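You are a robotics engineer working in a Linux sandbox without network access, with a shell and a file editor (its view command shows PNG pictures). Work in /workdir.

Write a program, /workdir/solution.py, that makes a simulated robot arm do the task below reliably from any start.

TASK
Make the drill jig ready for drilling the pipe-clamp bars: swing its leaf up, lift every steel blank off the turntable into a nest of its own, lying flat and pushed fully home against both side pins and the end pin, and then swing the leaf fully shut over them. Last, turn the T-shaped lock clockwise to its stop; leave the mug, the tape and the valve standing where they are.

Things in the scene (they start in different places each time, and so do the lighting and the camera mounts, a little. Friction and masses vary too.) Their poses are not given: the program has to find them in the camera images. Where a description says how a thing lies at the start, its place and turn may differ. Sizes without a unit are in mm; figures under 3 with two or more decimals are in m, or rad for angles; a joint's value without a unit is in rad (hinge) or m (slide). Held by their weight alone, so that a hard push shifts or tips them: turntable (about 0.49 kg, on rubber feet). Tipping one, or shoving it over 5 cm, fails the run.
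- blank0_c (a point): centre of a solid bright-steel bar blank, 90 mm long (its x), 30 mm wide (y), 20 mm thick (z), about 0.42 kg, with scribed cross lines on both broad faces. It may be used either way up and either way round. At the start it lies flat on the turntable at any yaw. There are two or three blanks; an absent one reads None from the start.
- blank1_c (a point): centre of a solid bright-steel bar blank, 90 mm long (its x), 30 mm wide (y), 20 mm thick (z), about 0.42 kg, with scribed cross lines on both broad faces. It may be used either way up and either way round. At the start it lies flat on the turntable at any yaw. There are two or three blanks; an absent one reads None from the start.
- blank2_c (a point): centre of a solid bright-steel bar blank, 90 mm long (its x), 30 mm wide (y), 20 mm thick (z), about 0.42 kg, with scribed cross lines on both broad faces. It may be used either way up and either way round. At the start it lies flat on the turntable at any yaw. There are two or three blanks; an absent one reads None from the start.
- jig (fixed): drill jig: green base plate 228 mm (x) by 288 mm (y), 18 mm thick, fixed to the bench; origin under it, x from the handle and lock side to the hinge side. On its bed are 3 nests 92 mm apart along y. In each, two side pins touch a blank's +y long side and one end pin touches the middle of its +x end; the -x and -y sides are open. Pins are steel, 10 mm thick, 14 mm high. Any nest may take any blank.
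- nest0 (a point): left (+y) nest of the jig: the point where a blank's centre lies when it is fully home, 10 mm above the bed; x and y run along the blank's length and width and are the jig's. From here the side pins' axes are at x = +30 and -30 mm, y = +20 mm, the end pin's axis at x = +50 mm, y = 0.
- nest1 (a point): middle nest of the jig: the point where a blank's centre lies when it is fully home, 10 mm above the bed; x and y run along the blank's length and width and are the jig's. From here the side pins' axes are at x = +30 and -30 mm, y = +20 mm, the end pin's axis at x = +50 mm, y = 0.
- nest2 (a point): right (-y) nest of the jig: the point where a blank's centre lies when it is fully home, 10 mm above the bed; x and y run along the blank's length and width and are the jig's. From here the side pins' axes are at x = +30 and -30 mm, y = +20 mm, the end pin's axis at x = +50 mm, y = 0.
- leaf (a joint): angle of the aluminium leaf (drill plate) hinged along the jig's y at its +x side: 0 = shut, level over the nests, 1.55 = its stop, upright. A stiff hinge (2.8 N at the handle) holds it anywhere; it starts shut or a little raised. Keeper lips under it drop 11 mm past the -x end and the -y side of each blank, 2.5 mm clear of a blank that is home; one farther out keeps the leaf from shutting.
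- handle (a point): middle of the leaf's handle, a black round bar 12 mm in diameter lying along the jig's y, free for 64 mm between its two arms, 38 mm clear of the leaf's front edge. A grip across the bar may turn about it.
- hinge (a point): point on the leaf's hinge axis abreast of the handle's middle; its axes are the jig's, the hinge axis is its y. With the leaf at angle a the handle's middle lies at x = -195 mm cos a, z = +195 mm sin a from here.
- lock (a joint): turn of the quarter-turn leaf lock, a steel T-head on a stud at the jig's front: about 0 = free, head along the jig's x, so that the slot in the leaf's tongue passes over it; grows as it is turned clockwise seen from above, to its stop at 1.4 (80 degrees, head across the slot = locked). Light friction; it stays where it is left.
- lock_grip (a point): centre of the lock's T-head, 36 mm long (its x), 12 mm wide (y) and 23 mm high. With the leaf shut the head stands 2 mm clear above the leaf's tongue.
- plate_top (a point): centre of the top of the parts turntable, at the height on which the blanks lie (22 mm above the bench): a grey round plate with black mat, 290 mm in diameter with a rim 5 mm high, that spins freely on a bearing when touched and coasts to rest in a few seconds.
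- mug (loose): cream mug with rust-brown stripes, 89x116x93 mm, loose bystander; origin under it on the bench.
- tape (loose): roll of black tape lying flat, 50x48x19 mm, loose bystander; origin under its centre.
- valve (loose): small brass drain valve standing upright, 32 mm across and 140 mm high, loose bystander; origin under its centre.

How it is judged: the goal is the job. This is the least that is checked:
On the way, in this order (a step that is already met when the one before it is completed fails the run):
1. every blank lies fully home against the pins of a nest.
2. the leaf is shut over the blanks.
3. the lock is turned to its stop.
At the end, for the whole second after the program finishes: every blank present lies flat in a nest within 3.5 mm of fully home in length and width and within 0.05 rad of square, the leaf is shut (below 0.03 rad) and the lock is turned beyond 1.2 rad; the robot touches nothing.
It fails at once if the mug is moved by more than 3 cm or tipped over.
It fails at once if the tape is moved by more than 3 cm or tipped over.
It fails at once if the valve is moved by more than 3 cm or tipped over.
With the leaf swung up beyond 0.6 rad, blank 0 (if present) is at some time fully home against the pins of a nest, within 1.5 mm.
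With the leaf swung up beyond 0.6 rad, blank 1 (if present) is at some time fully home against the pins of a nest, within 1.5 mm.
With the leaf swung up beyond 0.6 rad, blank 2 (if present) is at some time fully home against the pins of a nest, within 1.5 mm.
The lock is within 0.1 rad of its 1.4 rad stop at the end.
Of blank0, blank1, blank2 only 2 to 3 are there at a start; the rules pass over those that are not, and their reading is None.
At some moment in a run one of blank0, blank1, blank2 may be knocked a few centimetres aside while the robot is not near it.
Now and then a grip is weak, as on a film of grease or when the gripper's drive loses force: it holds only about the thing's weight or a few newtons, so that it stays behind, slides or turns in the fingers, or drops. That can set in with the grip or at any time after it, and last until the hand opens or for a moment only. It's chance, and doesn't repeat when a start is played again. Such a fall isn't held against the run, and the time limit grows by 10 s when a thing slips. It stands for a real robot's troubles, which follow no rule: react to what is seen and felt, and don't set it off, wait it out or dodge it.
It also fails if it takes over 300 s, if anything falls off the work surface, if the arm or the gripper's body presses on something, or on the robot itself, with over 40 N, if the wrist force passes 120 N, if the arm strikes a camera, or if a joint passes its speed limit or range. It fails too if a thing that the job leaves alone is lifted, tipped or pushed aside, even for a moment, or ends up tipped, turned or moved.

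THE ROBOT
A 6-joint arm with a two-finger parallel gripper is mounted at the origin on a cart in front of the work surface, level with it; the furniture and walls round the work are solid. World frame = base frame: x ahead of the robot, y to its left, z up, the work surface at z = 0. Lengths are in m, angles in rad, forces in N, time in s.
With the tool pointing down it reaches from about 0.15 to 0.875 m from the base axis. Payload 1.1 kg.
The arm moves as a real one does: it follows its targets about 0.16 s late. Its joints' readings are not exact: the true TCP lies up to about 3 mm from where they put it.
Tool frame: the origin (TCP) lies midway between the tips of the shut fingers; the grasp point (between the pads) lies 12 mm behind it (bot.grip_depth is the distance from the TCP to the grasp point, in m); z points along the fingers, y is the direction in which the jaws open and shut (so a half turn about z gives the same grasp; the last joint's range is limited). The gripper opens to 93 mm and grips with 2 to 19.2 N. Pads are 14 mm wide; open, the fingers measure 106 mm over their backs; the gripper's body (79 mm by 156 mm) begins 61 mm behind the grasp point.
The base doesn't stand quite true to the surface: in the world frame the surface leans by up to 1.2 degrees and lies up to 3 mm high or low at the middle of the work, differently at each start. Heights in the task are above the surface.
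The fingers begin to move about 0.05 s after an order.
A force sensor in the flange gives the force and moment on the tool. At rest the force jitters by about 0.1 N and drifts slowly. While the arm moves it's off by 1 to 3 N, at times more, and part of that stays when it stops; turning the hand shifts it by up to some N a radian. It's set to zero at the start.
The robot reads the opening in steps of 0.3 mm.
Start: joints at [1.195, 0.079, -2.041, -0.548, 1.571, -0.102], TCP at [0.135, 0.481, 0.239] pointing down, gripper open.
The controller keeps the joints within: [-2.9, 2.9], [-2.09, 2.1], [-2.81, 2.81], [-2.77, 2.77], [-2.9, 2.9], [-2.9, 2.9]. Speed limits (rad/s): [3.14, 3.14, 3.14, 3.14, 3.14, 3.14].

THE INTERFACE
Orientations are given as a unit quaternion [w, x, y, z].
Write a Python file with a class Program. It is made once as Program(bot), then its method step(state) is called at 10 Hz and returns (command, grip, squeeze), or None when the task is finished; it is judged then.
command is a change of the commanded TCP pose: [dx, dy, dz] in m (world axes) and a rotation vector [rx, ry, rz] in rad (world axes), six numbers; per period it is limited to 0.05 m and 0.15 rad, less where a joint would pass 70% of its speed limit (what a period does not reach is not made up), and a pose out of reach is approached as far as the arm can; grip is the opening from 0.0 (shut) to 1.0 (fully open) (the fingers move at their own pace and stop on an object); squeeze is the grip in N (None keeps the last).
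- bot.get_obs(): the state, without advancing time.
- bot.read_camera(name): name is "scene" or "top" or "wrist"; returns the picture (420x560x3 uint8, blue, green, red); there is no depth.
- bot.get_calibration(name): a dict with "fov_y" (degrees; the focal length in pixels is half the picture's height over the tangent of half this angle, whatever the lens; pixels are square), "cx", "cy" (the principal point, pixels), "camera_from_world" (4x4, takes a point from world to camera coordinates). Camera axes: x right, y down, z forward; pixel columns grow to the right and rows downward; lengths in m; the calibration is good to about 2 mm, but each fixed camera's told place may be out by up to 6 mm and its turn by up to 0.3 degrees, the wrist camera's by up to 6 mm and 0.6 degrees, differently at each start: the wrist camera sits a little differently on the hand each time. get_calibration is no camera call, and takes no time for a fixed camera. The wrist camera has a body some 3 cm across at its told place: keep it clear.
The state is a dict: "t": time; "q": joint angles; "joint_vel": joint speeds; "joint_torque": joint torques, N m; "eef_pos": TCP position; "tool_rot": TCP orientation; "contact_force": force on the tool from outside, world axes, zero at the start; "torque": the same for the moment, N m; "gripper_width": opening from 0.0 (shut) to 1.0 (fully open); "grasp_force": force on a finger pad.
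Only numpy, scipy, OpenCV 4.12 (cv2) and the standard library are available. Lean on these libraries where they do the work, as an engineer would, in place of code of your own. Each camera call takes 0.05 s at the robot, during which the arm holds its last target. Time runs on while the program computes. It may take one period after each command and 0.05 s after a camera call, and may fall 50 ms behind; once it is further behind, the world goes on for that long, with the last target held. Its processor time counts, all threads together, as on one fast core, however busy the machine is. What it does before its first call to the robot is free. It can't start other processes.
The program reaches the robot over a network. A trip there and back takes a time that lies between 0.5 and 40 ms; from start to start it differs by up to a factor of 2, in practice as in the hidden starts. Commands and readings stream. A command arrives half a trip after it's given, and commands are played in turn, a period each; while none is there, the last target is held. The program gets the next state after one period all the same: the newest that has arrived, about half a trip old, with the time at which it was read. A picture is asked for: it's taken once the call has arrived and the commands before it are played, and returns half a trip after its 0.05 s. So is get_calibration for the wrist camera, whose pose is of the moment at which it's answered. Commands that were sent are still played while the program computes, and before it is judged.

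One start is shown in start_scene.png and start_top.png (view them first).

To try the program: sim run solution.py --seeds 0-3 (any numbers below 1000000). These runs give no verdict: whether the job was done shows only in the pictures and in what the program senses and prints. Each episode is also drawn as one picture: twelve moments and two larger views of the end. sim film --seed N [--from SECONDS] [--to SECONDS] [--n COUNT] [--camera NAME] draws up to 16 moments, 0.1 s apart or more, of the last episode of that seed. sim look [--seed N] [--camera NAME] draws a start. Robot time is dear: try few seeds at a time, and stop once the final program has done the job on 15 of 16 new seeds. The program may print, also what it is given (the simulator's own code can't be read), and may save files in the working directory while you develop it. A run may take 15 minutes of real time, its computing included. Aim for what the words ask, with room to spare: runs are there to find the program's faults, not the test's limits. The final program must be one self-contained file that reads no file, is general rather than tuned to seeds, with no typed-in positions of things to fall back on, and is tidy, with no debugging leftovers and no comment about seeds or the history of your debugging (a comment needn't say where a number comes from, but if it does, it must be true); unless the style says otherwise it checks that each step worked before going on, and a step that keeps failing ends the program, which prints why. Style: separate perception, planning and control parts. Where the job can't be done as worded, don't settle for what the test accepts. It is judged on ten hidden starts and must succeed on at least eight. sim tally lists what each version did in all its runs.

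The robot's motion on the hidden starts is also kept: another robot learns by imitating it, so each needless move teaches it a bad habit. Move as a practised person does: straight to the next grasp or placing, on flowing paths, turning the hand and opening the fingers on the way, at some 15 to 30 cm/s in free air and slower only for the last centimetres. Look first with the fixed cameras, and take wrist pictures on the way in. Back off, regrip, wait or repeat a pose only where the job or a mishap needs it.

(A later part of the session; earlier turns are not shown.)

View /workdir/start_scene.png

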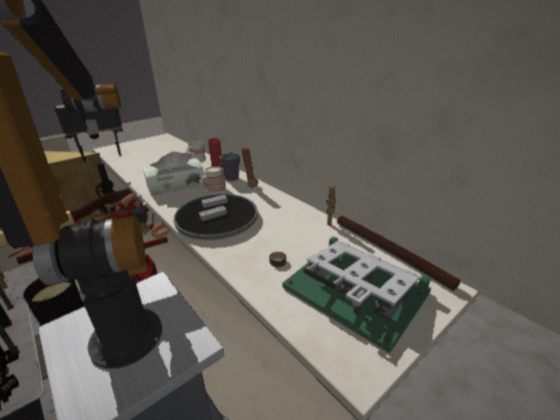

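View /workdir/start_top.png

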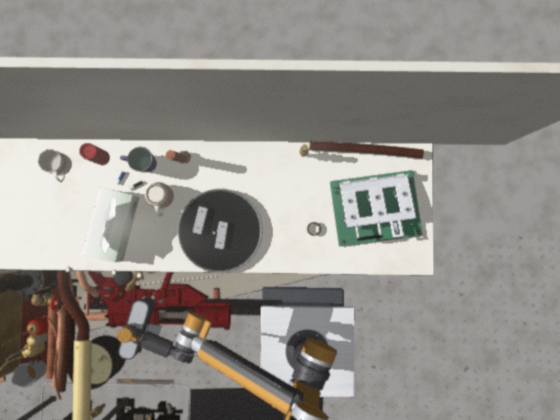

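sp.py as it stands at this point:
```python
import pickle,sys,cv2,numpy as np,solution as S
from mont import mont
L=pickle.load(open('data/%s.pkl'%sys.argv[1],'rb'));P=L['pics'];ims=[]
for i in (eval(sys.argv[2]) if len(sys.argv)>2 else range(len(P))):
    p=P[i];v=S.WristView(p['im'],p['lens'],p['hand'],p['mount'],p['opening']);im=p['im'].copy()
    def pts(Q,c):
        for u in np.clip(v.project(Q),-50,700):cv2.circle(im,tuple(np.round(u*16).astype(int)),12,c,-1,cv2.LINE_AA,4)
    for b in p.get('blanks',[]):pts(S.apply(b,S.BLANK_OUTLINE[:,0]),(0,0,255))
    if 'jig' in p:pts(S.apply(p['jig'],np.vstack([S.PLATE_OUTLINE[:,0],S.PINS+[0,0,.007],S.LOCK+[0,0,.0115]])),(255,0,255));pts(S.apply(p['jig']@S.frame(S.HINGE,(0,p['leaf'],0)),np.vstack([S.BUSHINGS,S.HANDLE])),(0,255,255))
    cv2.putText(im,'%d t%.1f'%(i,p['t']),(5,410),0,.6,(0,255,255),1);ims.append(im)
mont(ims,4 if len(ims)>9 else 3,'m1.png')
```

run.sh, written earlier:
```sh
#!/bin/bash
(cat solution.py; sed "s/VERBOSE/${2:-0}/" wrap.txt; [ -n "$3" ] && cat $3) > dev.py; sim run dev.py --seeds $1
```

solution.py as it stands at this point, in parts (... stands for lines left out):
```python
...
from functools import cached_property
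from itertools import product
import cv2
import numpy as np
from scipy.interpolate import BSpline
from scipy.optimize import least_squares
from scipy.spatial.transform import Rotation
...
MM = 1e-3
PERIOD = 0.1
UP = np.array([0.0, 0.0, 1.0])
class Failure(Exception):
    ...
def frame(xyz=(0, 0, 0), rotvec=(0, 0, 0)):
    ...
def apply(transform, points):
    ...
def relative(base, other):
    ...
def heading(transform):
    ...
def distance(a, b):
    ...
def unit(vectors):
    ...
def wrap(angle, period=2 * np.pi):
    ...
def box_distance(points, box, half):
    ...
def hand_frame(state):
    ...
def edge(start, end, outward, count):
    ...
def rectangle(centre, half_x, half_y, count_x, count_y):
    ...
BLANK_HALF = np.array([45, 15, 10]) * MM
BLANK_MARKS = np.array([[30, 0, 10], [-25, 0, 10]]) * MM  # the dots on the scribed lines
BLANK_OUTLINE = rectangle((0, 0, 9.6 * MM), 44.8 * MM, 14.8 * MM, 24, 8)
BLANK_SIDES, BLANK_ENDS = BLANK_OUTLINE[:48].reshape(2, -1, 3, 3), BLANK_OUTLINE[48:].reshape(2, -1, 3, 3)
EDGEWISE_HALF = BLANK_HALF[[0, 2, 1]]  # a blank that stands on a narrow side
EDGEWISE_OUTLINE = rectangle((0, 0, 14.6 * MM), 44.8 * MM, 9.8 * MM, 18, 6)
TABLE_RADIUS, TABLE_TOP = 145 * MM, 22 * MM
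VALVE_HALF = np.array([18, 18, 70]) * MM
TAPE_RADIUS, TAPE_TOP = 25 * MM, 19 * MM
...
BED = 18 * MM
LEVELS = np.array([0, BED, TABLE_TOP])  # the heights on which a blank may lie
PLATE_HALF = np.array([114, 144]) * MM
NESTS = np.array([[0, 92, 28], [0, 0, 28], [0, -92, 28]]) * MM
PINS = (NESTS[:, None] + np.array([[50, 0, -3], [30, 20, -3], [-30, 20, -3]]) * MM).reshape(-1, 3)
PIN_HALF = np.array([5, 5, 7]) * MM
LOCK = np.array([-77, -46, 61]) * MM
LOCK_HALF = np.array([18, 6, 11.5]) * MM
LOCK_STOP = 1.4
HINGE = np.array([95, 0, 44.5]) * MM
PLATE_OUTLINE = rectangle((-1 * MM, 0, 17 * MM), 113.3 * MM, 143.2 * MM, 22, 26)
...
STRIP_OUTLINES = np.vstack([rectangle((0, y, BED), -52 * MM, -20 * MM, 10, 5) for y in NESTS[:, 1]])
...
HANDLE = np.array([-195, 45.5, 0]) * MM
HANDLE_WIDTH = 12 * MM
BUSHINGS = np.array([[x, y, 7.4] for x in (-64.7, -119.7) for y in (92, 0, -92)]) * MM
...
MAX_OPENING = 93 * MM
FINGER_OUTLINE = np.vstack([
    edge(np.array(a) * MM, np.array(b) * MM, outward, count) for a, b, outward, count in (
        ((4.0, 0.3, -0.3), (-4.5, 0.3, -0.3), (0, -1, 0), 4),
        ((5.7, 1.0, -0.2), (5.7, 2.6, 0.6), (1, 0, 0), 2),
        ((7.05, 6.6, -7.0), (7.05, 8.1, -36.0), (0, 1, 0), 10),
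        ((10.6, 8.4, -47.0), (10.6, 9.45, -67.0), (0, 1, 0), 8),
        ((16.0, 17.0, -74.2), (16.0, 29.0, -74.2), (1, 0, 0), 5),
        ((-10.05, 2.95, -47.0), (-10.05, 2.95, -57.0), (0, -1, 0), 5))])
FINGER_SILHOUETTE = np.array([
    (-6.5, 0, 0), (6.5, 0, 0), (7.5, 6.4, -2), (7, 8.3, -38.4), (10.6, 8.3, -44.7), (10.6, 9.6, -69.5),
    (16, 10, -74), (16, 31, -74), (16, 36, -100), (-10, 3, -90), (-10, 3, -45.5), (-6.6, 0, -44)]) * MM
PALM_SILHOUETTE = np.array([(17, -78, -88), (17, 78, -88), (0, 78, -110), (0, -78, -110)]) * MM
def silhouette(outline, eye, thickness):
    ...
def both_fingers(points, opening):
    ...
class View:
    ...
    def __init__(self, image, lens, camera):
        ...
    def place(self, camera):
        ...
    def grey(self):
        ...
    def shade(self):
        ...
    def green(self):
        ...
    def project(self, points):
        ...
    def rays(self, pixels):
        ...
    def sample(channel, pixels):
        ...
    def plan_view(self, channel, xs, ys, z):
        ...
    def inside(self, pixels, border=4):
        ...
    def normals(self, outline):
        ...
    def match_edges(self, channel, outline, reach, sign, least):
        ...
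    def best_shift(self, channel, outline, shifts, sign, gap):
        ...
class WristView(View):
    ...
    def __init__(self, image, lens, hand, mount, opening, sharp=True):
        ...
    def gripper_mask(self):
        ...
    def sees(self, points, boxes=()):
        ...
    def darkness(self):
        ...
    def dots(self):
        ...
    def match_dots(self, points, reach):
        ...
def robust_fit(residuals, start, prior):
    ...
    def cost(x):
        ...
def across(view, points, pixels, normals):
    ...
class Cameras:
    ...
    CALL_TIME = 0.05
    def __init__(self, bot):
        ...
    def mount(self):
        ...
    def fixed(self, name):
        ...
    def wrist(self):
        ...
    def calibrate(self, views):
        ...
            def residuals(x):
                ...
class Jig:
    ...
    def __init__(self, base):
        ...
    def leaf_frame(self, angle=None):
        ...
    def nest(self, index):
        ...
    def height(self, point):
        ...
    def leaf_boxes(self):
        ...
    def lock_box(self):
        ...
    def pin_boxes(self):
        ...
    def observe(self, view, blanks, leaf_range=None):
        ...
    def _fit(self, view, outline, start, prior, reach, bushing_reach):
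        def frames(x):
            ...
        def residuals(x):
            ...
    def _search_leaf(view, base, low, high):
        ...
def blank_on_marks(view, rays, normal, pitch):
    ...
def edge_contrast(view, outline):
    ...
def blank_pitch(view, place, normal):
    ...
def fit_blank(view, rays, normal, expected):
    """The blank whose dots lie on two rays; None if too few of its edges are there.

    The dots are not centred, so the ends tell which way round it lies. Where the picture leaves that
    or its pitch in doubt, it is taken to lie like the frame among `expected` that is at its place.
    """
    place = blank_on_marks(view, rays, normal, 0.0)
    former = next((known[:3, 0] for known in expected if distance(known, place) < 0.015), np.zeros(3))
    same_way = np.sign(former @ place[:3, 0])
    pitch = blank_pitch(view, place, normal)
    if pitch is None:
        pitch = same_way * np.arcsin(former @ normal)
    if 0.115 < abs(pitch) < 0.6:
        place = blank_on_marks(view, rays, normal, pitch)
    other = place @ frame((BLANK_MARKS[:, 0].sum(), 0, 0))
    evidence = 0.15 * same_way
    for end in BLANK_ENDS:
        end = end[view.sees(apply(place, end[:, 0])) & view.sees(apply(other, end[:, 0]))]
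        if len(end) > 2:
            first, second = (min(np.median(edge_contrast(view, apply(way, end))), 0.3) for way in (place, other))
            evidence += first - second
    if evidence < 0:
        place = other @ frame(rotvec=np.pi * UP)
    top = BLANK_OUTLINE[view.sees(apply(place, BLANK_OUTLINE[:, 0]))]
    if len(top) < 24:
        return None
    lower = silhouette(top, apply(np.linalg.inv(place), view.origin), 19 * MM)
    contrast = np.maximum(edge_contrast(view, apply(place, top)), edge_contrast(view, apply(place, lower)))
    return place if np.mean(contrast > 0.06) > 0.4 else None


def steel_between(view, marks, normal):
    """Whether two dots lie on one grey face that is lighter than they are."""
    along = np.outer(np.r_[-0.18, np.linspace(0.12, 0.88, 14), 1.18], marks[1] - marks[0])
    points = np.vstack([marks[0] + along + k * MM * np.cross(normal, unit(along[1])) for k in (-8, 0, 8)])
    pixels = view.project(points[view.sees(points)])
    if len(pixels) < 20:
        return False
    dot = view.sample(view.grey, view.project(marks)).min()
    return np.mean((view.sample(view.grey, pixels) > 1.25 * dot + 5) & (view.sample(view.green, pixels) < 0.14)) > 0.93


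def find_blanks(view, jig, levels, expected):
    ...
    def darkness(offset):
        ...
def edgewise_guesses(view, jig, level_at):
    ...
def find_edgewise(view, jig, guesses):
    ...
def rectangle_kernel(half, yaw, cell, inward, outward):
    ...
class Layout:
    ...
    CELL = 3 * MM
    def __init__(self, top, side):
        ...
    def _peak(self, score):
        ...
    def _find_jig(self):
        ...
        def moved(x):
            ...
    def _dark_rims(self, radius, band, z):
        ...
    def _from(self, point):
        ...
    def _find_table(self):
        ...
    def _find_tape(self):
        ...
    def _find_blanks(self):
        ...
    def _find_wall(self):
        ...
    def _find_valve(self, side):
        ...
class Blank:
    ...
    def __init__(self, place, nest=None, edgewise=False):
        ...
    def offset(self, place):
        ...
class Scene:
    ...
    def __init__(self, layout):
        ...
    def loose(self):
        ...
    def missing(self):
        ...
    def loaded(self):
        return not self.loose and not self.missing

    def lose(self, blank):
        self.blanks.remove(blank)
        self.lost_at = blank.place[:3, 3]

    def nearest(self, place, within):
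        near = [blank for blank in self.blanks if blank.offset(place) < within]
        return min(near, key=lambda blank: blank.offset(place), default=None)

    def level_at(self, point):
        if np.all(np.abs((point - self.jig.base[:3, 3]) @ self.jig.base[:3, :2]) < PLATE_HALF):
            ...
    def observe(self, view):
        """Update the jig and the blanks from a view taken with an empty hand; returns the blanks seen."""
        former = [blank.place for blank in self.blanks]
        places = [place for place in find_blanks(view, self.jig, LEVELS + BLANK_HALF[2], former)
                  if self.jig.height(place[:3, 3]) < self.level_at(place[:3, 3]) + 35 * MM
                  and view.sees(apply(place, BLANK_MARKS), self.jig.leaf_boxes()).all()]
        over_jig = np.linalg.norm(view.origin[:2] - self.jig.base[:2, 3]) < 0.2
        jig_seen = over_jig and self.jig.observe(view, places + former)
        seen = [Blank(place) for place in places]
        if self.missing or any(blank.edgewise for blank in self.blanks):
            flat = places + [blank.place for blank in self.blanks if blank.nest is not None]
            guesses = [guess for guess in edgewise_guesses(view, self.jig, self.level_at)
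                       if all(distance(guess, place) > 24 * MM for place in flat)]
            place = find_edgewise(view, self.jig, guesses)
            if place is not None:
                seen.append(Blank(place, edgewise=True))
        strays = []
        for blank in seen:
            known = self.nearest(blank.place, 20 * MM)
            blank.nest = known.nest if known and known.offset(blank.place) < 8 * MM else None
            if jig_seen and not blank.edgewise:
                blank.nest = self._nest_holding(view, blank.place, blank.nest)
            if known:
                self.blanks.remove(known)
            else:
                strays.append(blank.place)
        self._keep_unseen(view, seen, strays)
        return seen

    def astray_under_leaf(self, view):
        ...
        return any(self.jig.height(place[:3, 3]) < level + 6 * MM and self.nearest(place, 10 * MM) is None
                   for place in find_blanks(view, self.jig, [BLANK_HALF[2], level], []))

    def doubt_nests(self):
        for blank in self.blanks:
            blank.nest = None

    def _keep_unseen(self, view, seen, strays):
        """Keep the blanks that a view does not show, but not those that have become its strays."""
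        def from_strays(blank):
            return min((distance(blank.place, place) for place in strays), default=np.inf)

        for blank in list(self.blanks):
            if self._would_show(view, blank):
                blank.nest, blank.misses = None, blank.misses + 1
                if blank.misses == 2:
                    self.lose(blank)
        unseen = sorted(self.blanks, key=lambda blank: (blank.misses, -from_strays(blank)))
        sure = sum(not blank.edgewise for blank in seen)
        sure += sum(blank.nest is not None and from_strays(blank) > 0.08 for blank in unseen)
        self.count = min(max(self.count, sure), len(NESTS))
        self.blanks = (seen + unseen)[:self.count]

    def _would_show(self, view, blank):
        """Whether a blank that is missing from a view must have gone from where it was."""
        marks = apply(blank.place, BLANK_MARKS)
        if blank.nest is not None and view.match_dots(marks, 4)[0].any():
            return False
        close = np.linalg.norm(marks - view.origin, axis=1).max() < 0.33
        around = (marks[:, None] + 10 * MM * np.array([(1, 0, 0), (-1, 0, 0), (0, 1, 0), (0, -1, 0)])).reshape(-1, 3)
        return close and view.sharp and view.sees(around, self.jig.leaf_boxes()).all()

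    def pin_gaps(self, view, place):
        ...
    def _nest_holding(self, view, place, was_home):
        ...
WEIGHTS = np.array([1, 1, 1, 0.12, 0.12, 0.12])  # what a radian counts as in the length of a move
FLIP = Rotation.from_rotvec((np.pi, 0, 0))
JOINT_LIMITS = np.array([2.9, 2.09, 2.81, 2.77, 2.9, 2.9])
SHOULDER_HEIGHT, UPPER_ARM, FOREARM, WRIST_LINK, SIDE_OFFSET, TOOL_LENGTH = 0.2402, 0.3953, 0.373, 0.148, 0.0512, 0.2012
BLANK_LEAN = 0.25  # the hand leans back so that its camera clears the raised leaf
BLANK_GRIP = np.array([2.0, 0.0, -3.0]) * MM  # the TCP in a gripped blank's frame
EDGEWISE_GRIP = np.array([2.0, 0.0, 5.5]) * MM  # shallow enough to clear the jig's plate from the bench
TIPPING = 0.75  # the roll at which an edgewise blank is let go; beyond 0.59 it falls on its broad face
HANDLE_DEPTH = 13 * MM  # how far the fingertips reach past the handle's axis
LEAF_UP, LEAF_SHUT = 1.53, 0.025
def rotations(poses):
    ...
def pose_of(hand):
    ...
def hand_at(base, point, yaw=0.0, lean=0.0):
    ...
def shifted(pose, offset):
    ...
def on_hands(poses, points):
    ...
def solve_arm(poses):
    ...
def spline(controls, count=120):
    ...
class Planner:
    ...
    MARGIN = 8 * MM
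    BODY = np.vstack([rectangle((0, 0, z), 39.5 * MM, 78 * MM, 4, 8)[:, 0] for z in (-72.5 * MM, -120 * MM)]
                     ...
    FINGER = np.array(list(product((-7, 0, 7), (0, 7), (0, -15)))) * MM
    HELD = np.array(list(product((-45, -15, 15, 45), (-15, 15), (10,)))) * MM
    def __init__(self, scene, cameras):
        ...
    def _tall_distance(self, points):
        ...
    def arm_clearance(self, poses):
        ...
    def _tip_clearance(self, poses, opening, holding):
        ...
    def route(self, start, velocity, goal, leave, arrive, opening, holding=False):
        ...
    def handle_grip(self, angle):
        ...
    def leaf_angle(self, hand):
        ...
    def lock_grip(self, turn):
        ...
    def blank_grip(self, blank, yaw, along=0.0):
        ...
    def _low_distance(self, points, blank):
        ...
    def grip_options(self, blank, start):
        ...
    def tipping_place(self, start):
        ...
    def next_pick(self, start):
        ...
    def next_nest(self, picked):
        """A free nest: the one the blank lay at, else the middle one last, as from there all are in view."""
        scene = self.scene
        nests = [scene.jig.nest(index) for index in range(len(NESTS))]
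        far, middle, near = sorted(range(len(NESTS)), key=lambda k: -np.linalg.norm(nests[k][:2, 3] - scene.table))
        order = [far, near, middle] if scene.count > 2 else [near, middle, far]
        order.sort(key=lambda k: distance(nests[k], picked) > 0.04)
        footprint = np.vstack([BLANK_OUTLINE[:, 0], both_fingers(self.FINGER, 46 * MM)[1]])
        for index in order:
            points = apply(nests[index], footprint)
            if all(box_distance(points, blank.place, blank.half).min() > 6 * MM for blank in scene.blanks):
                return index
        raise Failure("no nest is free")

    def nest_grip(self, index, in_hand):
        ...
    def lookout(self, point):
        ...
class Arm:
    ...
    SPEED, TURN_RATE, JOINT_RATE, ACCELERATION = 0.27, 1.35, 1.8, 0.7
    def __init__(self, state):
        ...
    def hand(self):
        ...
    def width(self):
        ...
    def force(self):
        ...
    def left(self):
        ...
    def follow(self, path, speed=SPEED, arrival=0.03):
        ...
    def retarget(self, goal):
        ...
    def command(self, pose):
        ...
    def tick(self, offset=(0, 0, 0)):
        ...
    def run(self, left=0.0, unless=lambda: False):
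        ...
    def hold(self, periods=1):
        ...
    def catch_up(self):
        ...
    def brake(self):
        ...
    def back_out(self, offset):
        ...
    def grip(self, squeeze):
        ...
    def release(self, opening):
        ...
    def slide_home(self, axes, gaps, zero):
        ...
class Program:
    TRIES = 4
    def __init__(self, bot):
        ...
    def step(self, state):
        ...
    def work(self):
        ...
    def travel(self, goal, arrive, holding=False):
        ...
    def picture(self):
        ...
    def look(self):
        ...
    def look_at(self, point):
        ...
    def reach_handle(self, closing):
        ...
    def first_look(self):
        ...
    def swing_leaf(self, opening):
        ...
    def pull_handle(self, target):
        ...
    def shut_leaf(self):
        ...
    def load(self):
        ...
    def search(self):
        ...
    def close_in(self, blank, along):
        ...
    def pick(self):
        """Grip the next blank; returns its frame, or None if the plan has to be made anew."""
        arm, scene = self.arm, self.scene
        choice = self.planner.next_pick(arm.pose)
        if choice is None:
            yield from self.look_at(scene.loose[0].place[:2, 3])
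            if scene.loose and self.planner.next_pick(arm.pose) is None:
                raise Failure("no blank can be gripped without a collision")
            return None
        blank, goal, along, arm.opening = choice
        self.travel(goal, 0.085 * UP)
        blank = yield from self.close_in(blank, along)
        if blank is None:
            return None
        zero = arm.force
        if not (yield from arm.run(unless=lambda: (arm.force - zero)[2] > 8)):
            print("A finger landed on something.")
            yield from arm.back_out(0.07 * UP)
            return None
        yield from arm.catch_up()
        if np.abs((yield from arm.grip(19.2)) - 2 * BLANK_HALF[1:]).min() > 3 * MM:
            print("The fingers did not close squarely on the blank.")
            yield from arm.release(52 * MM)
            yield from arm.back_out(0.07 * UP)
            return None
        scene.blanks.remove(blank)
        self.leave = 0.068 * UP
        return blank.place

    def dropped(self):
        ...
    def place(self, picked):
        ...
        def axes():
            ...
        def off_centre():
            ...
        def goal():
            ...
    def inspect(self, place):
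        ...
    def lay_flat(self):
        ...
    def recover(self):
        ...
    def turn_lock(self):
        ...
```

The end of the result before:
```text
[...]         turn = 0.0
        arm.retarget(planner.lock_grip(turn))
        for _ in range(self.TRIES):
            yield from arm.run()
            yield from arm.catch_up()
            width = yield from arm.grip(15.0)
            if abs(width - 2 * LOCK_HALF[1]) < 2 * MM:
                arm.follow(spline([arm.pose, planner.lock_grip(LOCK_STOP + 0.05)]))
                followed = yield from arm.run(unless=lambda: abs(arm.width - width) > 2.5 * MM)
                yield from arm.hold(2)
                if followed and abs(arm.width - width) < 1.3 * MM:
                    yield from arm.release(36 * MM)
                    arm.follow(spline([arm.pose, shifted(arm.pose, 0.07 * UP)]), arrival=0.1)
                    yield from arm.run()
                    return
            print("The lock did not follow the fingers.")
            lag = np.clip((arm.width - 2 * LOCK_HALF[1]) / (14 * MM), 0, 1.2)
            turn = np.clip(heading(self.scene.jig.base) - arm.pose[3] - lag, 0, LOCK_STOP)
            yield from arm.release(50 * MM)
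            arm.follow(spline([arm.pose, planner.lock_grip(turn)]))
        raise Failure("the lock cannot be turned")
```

```bash
cd /workdir && md5sum solution.py && sim run solution.py --seeds 300-307
```

```text
78261823cc5b39093e1c629deca80240  solution.py
seed 300: ran (42.16 s, 0.45 s of it while the program computed)
  peaks (forces smoothed over 0.04 s; joint_speed as a share of its limit): {'wrist_N': 30.53, 'joint_speed': 0.53}
seed 301: ran (39.73 s, 0.4 s of it while the program computed)
  peaks (forces smoothed over 0.04 s; joint_speed as a share of its limit): {'wrist_N': 25.47, 'joint_speed': 0.44}
seed 302: ran (34.84 s, 0.41 s of it while the program computed)
  peaks (forces smoothed over 0.04 s; joint_speed as a share of its limit): {'wrist_N': 22.17, 'joint_speed': 0.43}
seed 303: ran (32.04 s, 0.38 s of it while the program computed)
  peaks (forces smoothed over 0.04 s; joint_speed as a share of its limit): {'wrist_N': 31.04, 'joint_speed': 0.58}
seed 304: ran (162.01 s, 0.47 s of it while the program computed)
  peaks (forces smoothed over 0.04 s; joint_speed as a share of its limit): {'wrist_N': 36.23, 'joint_speed': 0.32}
  printed:
    The blank slipped from the fingers.
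    Stopped: the blanks cannot all be seated.
seed 305: ran (34.03 s, 0.39 s of it while the program computed)
  peaks (forces smoothed over 0.04 s; joint_speed as a share of its limit): {'wrist_N': 24.52, 'joint_speed': 0.44}
seed 306: ran (38.82 s, 0.43 s of it while the program computed)
  peaks (forces smoothed over 0.04 s; joint_speed as a share of its limit): {'wrist_N': 26.65, 'joint_speed': 0.43}
seed 307: ran (42.9 s, 0.4 s of it while the program computed)
  peaks (forces smoothed over 0.04 s; joint_speed as a share of its limit): {'wrist_N': 22.39, 'joint_speed': 0.58}
seed 300 drawn, picture: /workdir/pics/film_48_300.png
seed 301 drawn, picture: /workdir/pics/film_48_301.png
seed 302 drawn, picture: /workdir/pics/film_48_302.png
seed 303 drawn, picture: /workdir/pics/film_48_303.png
seed 304 drawn, picture: /workdir/pics/film_48_304.png
seed 305 drawn, picture: /workdir/pics/film_48_305.png
seed 306 drawn, picture: /workdir/pics/film_48_306.png
seed 307 drawn, picture: /workdir/pics/film_48_307.png
8 run
```

View /workdir/pics/film_48_304.png

```bash
cd /workdir && sim film --seed 304 --from 10 --to 30 --n 16 --camera wrist
```

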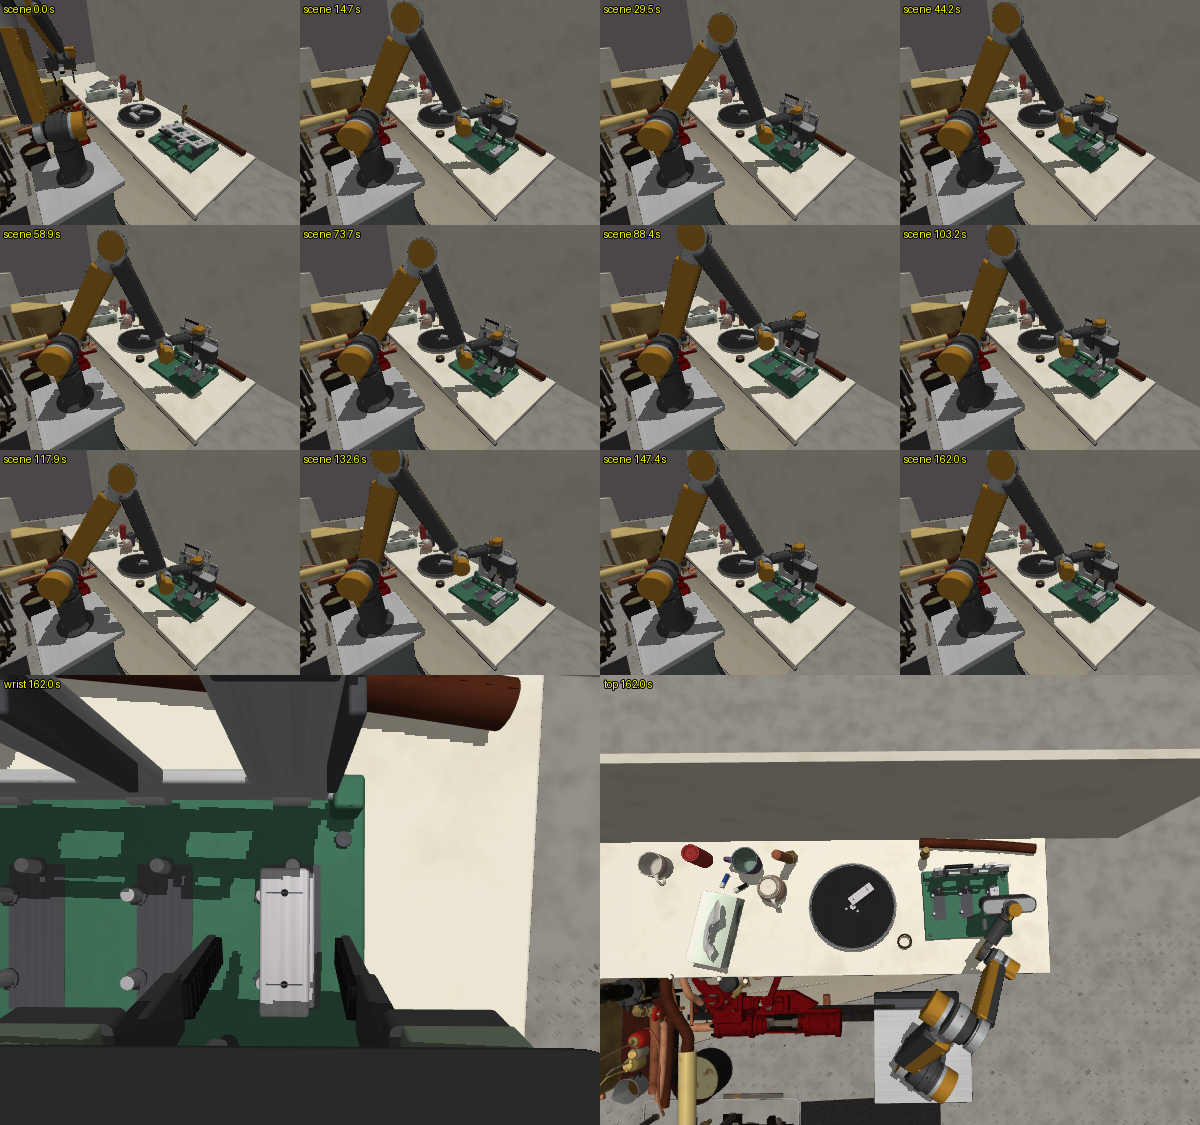

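```text
picture: /workdir/pics/part_0_304.png
```

View /workdir/pics/part_0_304.png

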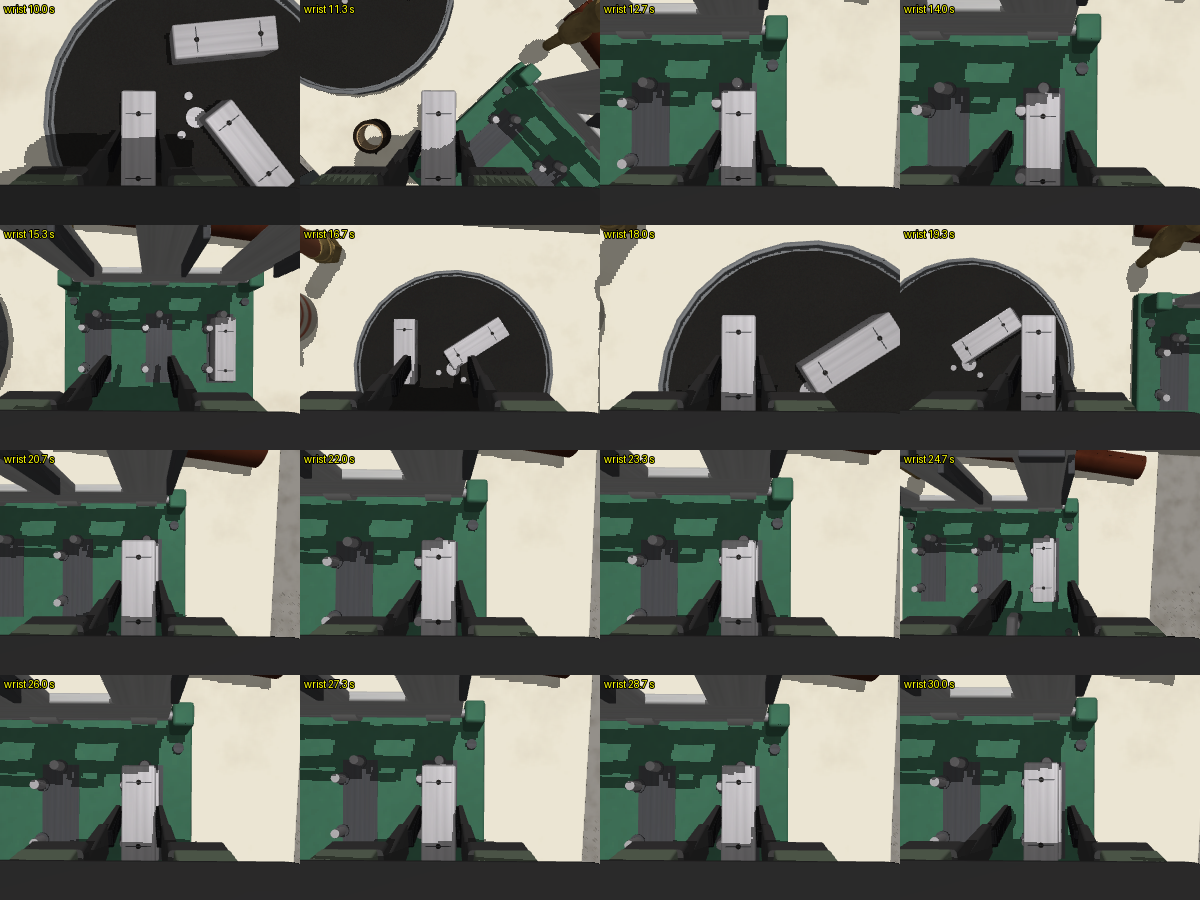

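```bash
cd /workdir && cat > stop.txt <<'E'
_P2=Program
class Program(_P2):
    def step(s,st):
        if st['t']>27:s.steps=iter([])
        return super().step(st)
E
./run.sh 304 1 stop.txt | tee o.txt; python3 sp.py $(grep -o 'r[0-9]\{5,\}' o.txt | head -1) "range(4,min(16,len(P)))"
```

View /workdir/m1.png

```text
seed 304: ran (28.37 s, 0.46 s of it while the program computed)
  peaks (forces smoothed over 0.04 s; joint_speed as a share of its limit): {'wrist_N': 23.29, 'joint_speed': 0.53}
  printed:
      3.1  jig pic 1 False [0. 0. 0.] [0. 0. 0.] leaf 0.250
      3.6  jig pic 2 True [ 1.48 -4.8  -2.68] [21.45  1.34 -8.16] leaf 0.270
      4.6 grip 0.4s 0.01163798324742268
      6.6 pull_handle 2.0s True
      8.7  pic 3 (31 449 27.6 y0.01) (-50 365 29.0 y-1.65) (45 350 27.9 y2.15) known 3 / 3
      9.0  pic 4 (32 446 26.6 y0.01) (45 348 26.7 y2.15) (-50 362 27.9 y-1.66) known 3 / 3
      9.9 grip 0.3s 0.02977158505154639
      9.9  in hand [-1.39  0.   -3.26] [-0.97  0.   -0.25]
     12.4  jig pic 5 True [ 1.91 -1.52 -0.43] [-1.58 -0.46 -1.26] leaf 1.525
     12.4  in hand [-1.72  0.08 -4.94] [-0.97 -0.   -0.24]
     13.8 slide_home 0.9s True
     14.7  jig pic 6 True [-0.68  0.38  2.44] [-0.42 -0.16  0.45] leaf 1.525
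     14.7  pic 6 known 3 / 3
     14.8  jig pic 7 True [ 0.41  0.06 -1.08] [-1.15 -0.1   0.38] leaf 1.525
     14.8  pic 7 n2[-0.11  0.    0.03] known 3 / 3
     16.9  pic 8 (44 351 28.2 y2.15) (30 450 28.7 y0.01) known 3 / 3
     17.3  pic 9 (42 349 26.1 y2.16) (29 447 26.7 y0.02) known 3 / 3
     18.2 grip 0.3s 0.02977158505154639
     18.2  in hand [-1.36  0.   -3.08] [0.97 0.   0.25]
     20.3  jig pic 10 True [-2.01 -0.03 -2.81] [ 0.7   0.69 -0.27] leaf 1.525
     20.3  in hand [-1.2   0.01 -4.27] [ 0.97 -0.    0.25]
     21.6 slide_home 0.8s True
     22.5  jig pic 11 True [-0.43  0.25  2.48] [0.23 1.25 0.28] leaf 1.525
     22.5  pic 11 n0[ 0.01 -0.03 -0.09] known 3 / 3
     23.5  pic 12 n0[ 1.18 -2.61 -2.38] known 3 / 3
     24.0  pic 13 (46 349 26.2 y2.16) known 3 / 3
     24.9 grip 0.3s 0.02977158505154639
     24.9  in hand [-1.08  0.   -2.95] [-0.97 -0.   -0.25]
     27.0  jig pic 14 True [ 1.43 -0.36 -2.22] [-0.27 -0.23  1.13] leaf 1.525
     27.0  in hand [-0.16  0.05 -5.05] [-0.97 -0.   -0.25]
    r5487351 cpu [0.03 0.04 0.05 0.63] mount [ 2.32  3.81 -1.59  1.13 -2.03 -5.48] leaf 1.525
seed 304 drawn, picture: /workdir/pics/film_49_304.png
1 run
```

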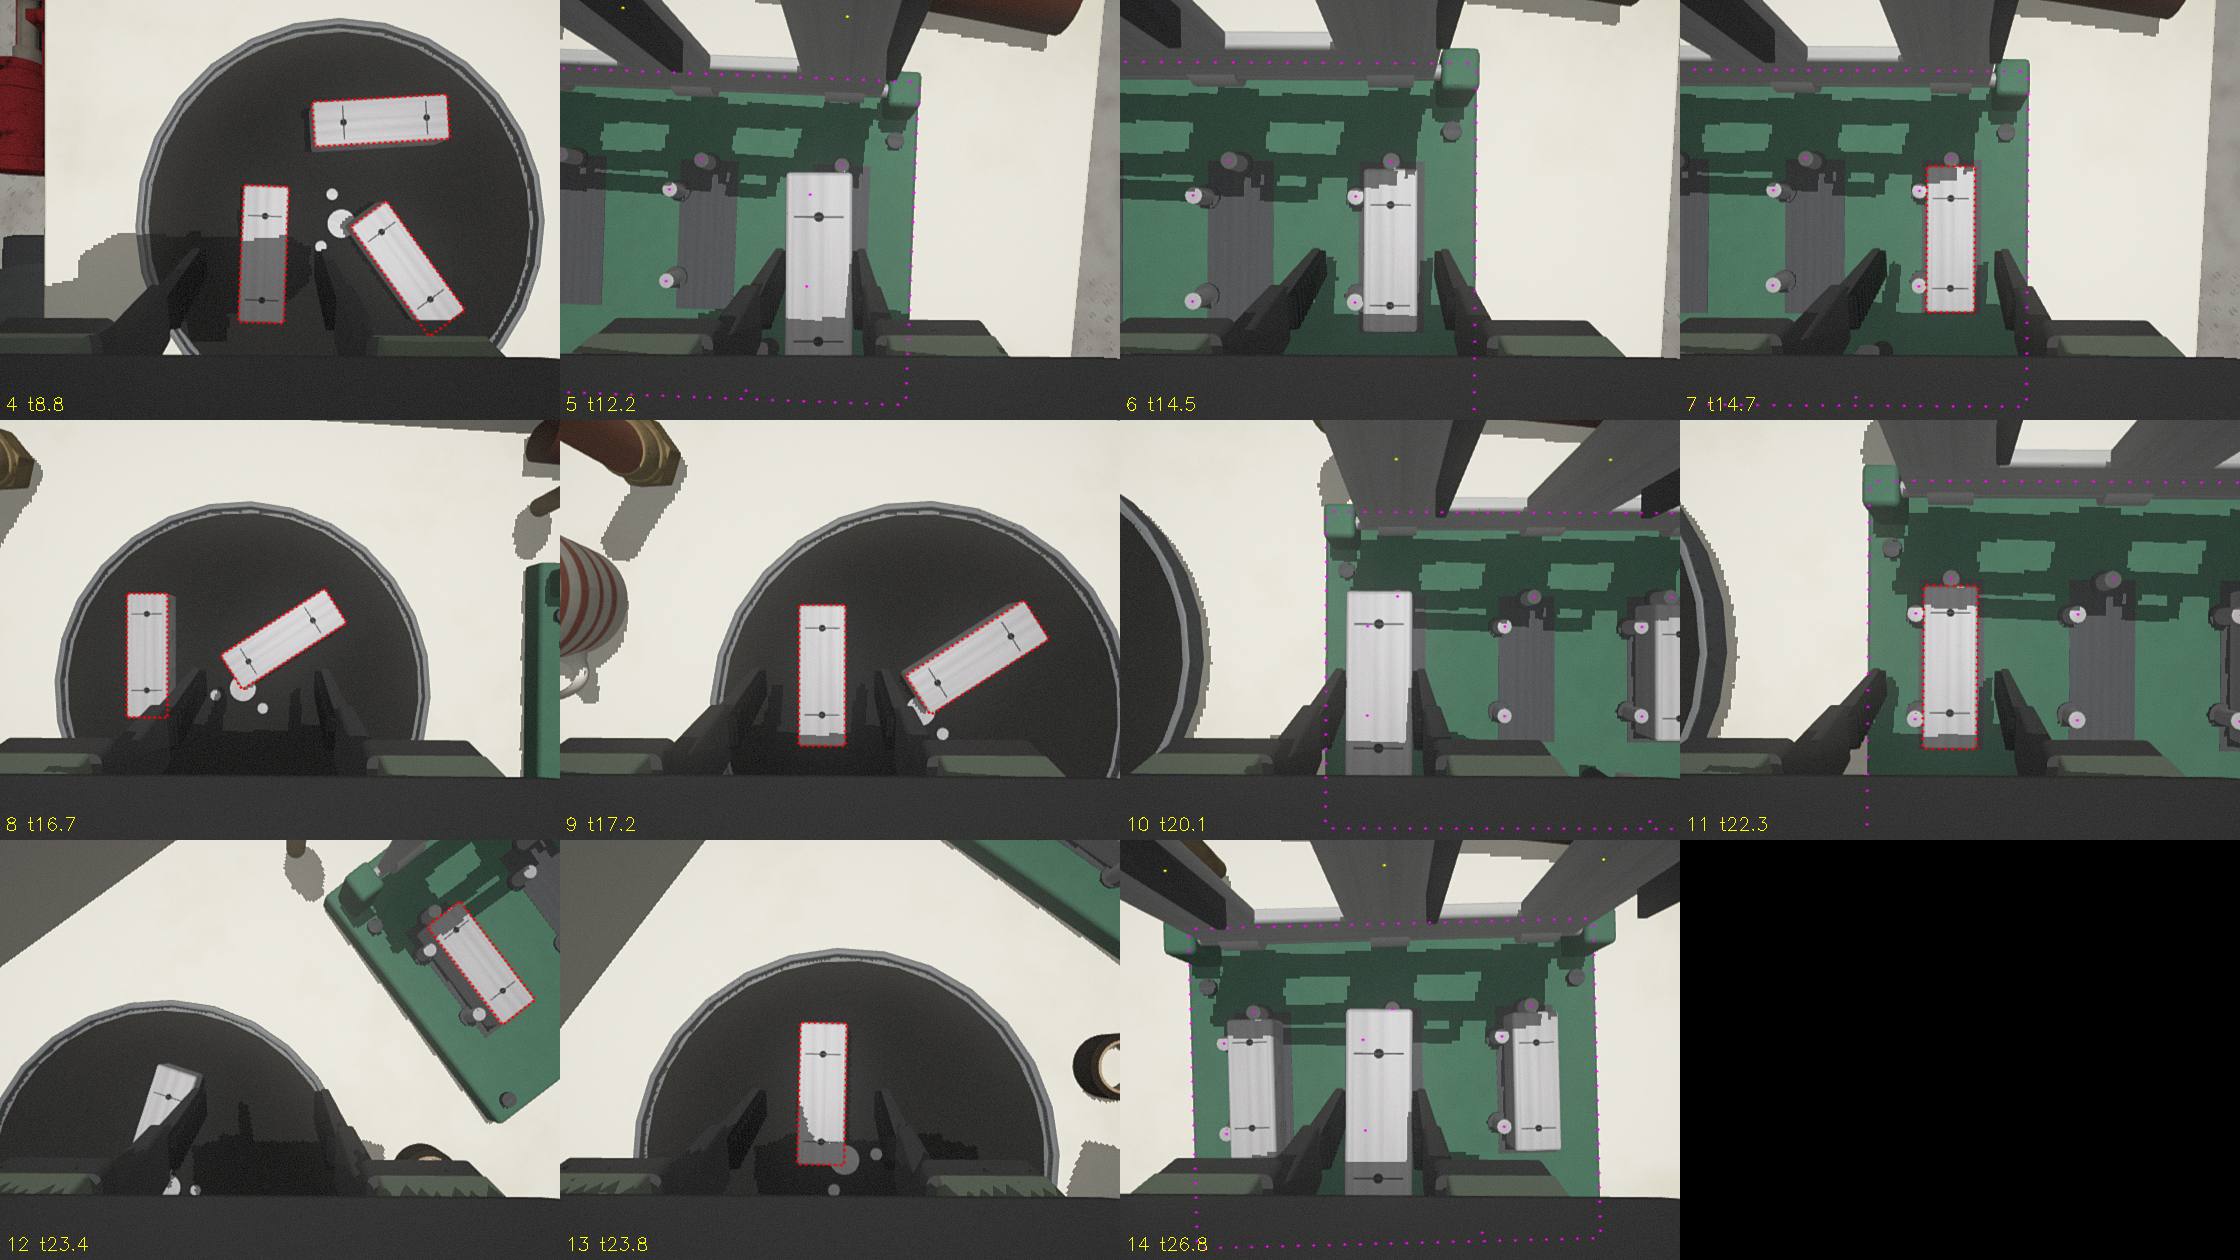

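```bash
cd /workdir && cat > t12.py <<'E'
import pickle,numpy as np,cv2,collections,solution as S
from solution import *
np.set_printoptions(precision=2,suppress=True,linewidth=190)
L=pickle.load(open('data/r5487351.pkl','rb'));rng=np.random.default_rng(0)
p=L['pics'][6];j=Jig(p['jig']);j.leaf=1.52;v=WristView(p['im'],p['lens'],p['hand'],p['mount'],p['opening'])
b=L['pics'][7]['blanks'][0];m=apply(b,BLANK_MARKS);f,d=v.match_dots(m,5);print(f,d,v.dots.round(),steel_between(v,m,j.base[:3,2]))
if f.all():
    q=blank_on_marks(v,v.rays(d),j.base[:3,2],0);print(blank_pitch(v,q,j.base[:3,2]),fit_blank(v,v.rays(d),j.base[:3,2],[]),v.sees(m,j.leaf_boxes()))
for i in (6,7,8,9):
    p=L['pics'][i];C=collections.Counter()
    for k in range(100):
        im=np.clip(cv2.warpAffine(p['im'],np.float32([[1,0,rng.random()],[0,1,rng.random()]]),(560,420))+rng.normal(0,2,(420,560,1)),0,255).astype(np.uint8)
        v=WristView(im,p['lens'],p['hand'],p['mount'],p['opening'])
        C[str(sorted((relative(j.base,x)[:3,3]*1e3/5).round().astype(int).__mul__(5).tolist() for x in find_blanks(v,j,LEVELS+.01,[])))]+=1
    print(i,C.most_common(8))
E
python3 t12.py
```

```text
[ True  True] [[269.51 305.15]
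 [270.16 204.48]] [[198.   2.]
 [342.   2.]
 [399.   4.]
 [492.  23.]
 [323.  39.]
 [321.  61.]
 [318.  83.]
 [351.  93.]
 [322. 133.]
 [326. 139.]
 [287. 163.]
 [126. 173.]
 [286. 176.]
 [235. 183.]
 [  7. 182.]
 [ 68. 185.]
 [ 32. 196.]
 [ 84. 205.]
 [237. 206.]
 [270. 204.]
 [217. 278.]
 [242. 295.]
 [225. 295.]
 [270. 305.]
 [ 87. 305.]
 [241. 310.]] True
0.040168001520373184 [[-1.    0.04  0.    0.51]
 [-0.04 -1.   -0.02 -0.24]
 [ 0.   -0.02  1.    0.03]
 [ 0.    0.    0.    1.  ]] [ True  True]
6 [('[[0, -90, 30]]', 80), ('[]', 14), ('[[0, -95, 30]]', 6)]
7 [('[[0, -90, 25]]', 95), ('[[0, -95, 25]]', 5)]
8 [('[[30, 450, 25], [45, 350, 25]]', 96), ('[[5, 365, -5], [30, 450, 25], [45, 350, 25]]', 3), ('[[5, 370, -5], [30, 450, 25], [45, 350, 25]]', 1)]
9 [('[[30, 445, 25], [40, 350, 25]]', 67), ('[[30, 445, 25], [45, 350, 25]]', 31), ('[[30, 450, 25], [40, 350, 25]]', 2)]
```

```bash
cd /workdir && cat > e9.py <<'E'
exec(open('ed.py').read())
rep('''                  if self.jig.height(place[:3, 3]) < self.level_at(place[:3, 3]) + 35 * MM
''','''                  if -5 * MM < self.jig.height(place[:3, 3]) - self.level_at(place[:3, 3]) < 35 * MM
''')
between("    def _keep_unseen(","    def _would_show",'''    def _keep_unseen(self, view, seen, strays):
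        """Keep the blanks that a view does not show, but not those that have likely become its strays."""
        for blank in list(self.blanks):
            if self._would_show(view, blank):
                blank.nest, blank.misses = None, blank.misses + 1
                if blank.misses == 2:
                    self.lose(blank)
        for place in strays:
            movable = [blank for blank in self.blanks if blank.nest is None or distance(blank.place, place) < 0.08]
            if movable and len(seen) + len(self.blanks) > self.count:
                self.blanks.remove(min(movable, key=lambda blank: (-blank.misses, distance(blank.place, place))))
        self.blanks = seen + self.blanks

''')
rep('''    def nearest(self, place, within):''','''    def take(self, blank):
        """A blank is in the hand, which proves that there is one more than those seated."""
        self.blanks.remove(blank)
        self.count = max(self.count, len(self.blanks) - len(self.loose) + 1)

    def nearest(self, place, within):''')
rep('''        scene.blanks.remove(blank)
        self.leave = 0.068''','''        scene.take(blank)
        self.leave = 0.068''')
rep('''        order.sort(key=lambda k: distance(nests[k], picked) > 0.04)
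''','''        stacked = scene.jig.height(picked[:3, 3]) > BED + 25 * MM  # so another lies where this one did
        order.sort(key=lambda k: distance(nests[k], picked) > 0.04, reverse=bool(stacked))
''')
save()
E
python3 e9.py
sed 's/^        if weaker_line\[index\] > 0.06 and used.*/        DBG.append((marks[index].mean(0),weaker_line[index],steel_between(view, marks[index], normal),fit_blank(view, pairs[index], normal, expected) is not None))\n&/' solution.py > s2.py
cat > t13.py <<'E'
import pickle,glob,numpy as np,cv2,collections,s2
from s2 import *
rng=np.random.default_rng(0);C=collections.Counter();PH=[]
for f in sorted(glob.glob('data/r[45]*.pkl')):
  L=pickle.load(open(f,'rb'))
  for i,p in enumerate(L['pics']):
    if not p.get('blanks'):continue
    j=Jig(p.get('jig',L['scene_'][3]));j.leaf=1.52
    for k in range(6):
        im=np.clip(cv2.warpAffine(p['im'],np.float32([[1,0,rng.random()-.5],[0,1,rng.random()-.5]]),(560,420),borderMode=1,flags=cv2.INTER_CUBIC)+rng.normal(0,1.5,(420,560,1)),0,255).astype(np.uint8)
        v=WristView(im,p['lens'],p['hand'],p['mount'],p['opening']);s2.DBG=[];B=find_blanks(v,j,LEVELS+.01,[])
        for b in p['blanks']:
            if np.linalg.norm(b[:3,3]-v.origin)>.25 or abs(j.height(b[:3,3])-.015)<1e-4 or abs(j.height(b[:3,3])-.033)<1e-4:continue
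            if any(distance(b,x)<.008 for x in B):C['ok']+=1;continue
            m=apply(b,BLANK_MARKS);c=[d for d in s2.DBG if np.linalg.norm(d[0]-m.mean(0))<.006]
            C['nodot' if not v.match_dots(m,3)[0].all() else 'notop' if not c else 'line' if c[0][1]<=.06 else 'steel' if not c[0][2] else 'fit' if not c[0][3] else 'used']+=1
        for x in B:
            if all(distance(b,x)>.012 for b in p['blanks']):PH.append((f[5:13],i,*(relative(j.base,x)[:3,3]*1e3/5).round().astype(int)*5))
print(C);print([(tuple(map(str,k)),n) for k,n in collections.Counter(PH).items()])
L=pickle.load(open('data/r5487351.pkl','rb'));p=L['pics'][6];j=Jig(p['jig']);s2.DBG=[];find_blanks(WristView(p['im'],p['lens'],p['hand'],p['mount'],p['opening']),j,LEVELS+.01,[])
for d in s2.DBG[:4]:print(((d[0]-j.base[:3,3])@j.base[:3,:3]*1e3).round(),d[1:])
E
python3 t13.py
```

```text
Counter({'ok': 912, 'nodot': 6})
[(('r4444140', '12', '40', '625', '10'), 1), (('r4444140', '12', '90', '530', '55'), 1), (('r4444140', '12', '40', '535', '55'), 1), (('r4444140', '12', '35', '540', '55'), 2), (('r4444140', '12', '85', '520', '60'), 1), (('r4509619', '9', '-385', '-45', '65'), 4), (('r4509619', '9', '-265', '-40', '55'), 1), (('r4509619', '9', '-265', '-50', '65'), 1), (('r4509619', '9', '-355', '-10', '50'), 1), (('r4509619', '9', '-315', '-60', '60'), 2), (('r4509619', '9', '-270', '-35', '55'), 1), (('r4738815', '8', '-270', '-40', '60'), 2), (('r4738815', '8', '-270', '-45', '60'), 1), (('r4738815', '8', '-290', '-100', '65'), 1), (('r4738815', '8', '-270', '-35', '55'), 1), (('r4738815', '27', '-40', '-115', '30'), 2), (('r4738815', '27', '-40', '-110', '30'), 4), (('r4884735', '12', '45', '565', '60'), 1), (('r4884735', '12', '45', '560', '60'), 3), (('r4893767', '19', '0', '0', '30'), 1), (('r4897735', '16', '175', '-100', '25'), 1), (('r4952773', '15', '165', '-40', '40'), 1), (('r4952773', '16', '145', '-105', '35'), 2), (('r4952773', '16', '120', '200', '15'), 1)]
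[ -2. -92.  38.] (np.float32(0.28311598), np.False_, True)
[ 31. -51.  62.] (np.float32(0.043467894), np.False_, False)
[ 11. -91.  74.] (np.float32(0.014327789), np.False_, False)
[ 14. -85.  70.] (np.float32(0.006525293), np.False_, False)
```

```bash
cd /workdir && sed -e 's/1.25 \* dot + 5/1.1 * dot + 3/' -e 's/^    return place if np.mean(contrast > 0.06) > 0.4 else None/    Y=top[:,0,1];SUP[place.tobytes()]=[np.mean(contrast>.06),np.mean(contrast>.1),np.mean(contrast>.15)]\n&/' solution.py > s2.py
cat > t14.py <<'E'
import pickle,glob,numpy as np,cv2,s2
from s2 import *
np.set_printoptions(precision=2,suppress=True,linewidth=190)
rng=np.random.default_rng(0);T=[];PH=[];s2.SUP={}
for f in sorted(glob.glob('data/r3[4-6]*.pkl')+glob.glob('data/r[45]*.pkl')):
  L=pickle.load(open(f,'rb'));allb=[b for p in L['pics'] for b in p.get('blanks',[])];tb=L['scene_'][0]
  for i,p in enumerate(L['pics']):
    if 'blanks' not in p:continue
    j=Jig(p.get('jig',L['scene_'][3]));j.leaf=1.52
    for k in range(5):
        im=p['im'] if k==0 else np.clip(cv2.warpAffine(p['im'],np.float32([[1,0,rng.random()-.5],[0,1,rng.random()-.5]]),(560,420),borderMode=1,flags=cv2.INTER_CUBIC)+rng.normal(0,1.5,(420,560,1)),0,255).astype(np.uint8)
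        v=WristView(im,p['lens'],p['hand'],p['mount'],p['opening'])
        for x in find_blanks(v,j,LEVELS+.01,[]):
            l=relative(j.base,x)[:3,3];lv=BED if np.all(np.abs(l[:2])<PLATE_HALF) else TABLE_TOP if np.linalg.norm(x[:2,3]-tb)<.145 else 0
            ok=-.005<l[2]-lv<.035 and v.sees(apply(x,BLANK_MARKS),j.leaf_boxes()).all()
            if any(distance(b,x)<.012 for b in allb) and l[2]-lv<.03:T.append(s2.SUP[x.tobytes()])
            elif ok:PH.append(1);print(f[5:13],i,k,(l*1e3).round(),np.array(s2.SUP[x.tobytes()]))
print(len(T),np.percentile(T,[0,.5,1,2,5,20],axis=0))
E
python3 t14.py
```

```text
r4444140 4 4 [-16. 483.  34.] [0.42 0.28 0.22]
r4509619 17 1 [ -64. -275.   48.] [0.5  0.32 0.16]
r4738815 16 1 [ -64. -270.   57.] [0.45 0.24 0.12]
1866 [[0.41 0.34 0.31]
 [0.81 0.73 0.58]
 [0.84 0.76 0.66]
 [0.89 0.81 0.7 ]
 [0.92 0.88 0.8 ]
 [0.97 0.94 0.91]]
```

```bash
cd /workdir && cat > t15.py <<'E'
import pickle,glob,numpy as np
from solution import *
n=m=0;miss=[]
for f in sorted(glob.glob('data/r3[4-6]*.pkl')+glob.glob('data/r[45]*.pkl')):
  L=pickle.load(open(f,'rb'))
  for i,p in enumerate(L['pics']):
    if abs(p['opening']-.03)>.001:continue
    j=Jig(p.get('jig',L['scene_'][3]));v=WristView(p['im'],p['lens'],p['hand'],p['mount'],p['opening'])
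    ok=any(distance(b,p['hand'])<.02 for b in find_blanks(v,j,[j.height(p['hand'][:3,3])+.003],[]));n+=1;m+=ok
    if not ok:miss.append((f[5:13],i))
print(m,n,miss)
E
python3 t15.py; sed -i -e 's/1.25 \* dot + 5/1.1 * dot + 3/' -e 's/np.mean(contrast > 0.06) > 0.4 else/np.mean(contrast > 0.06) > 0.7 else/' solution.py; python3 t15.py; python3 t12.py | tail -4; rm s2.py; python3 -m pyflakes solution.py; awk 'length>120{print FNR}' solution.py
```

```text
50 54 [('r3479123', 5), ('r3479123', 14), ('r3482906', 5), ('r3482906', 13)]
51 54 [('r3479123', 5), ('r4972289', 5), ('r4972289', 13)]
6 [('[[0, -90, 30]]', 92), ('[[0, -95, 30]]', 8)]
7 [('[[0, -90, 25]]', 95), ('[[0, -95, 25]]', 5)]
8 [('[[30, 450, 25], [45, 350, 25]]', 100)]
9 [('[[30, 445, 25], [40, 350, 25]]', 67), ('[[30, 445, 25], [45, 350, 25]]', 31), ('[[30, 450, 25], [40, 350, 25]]', 2)]
```

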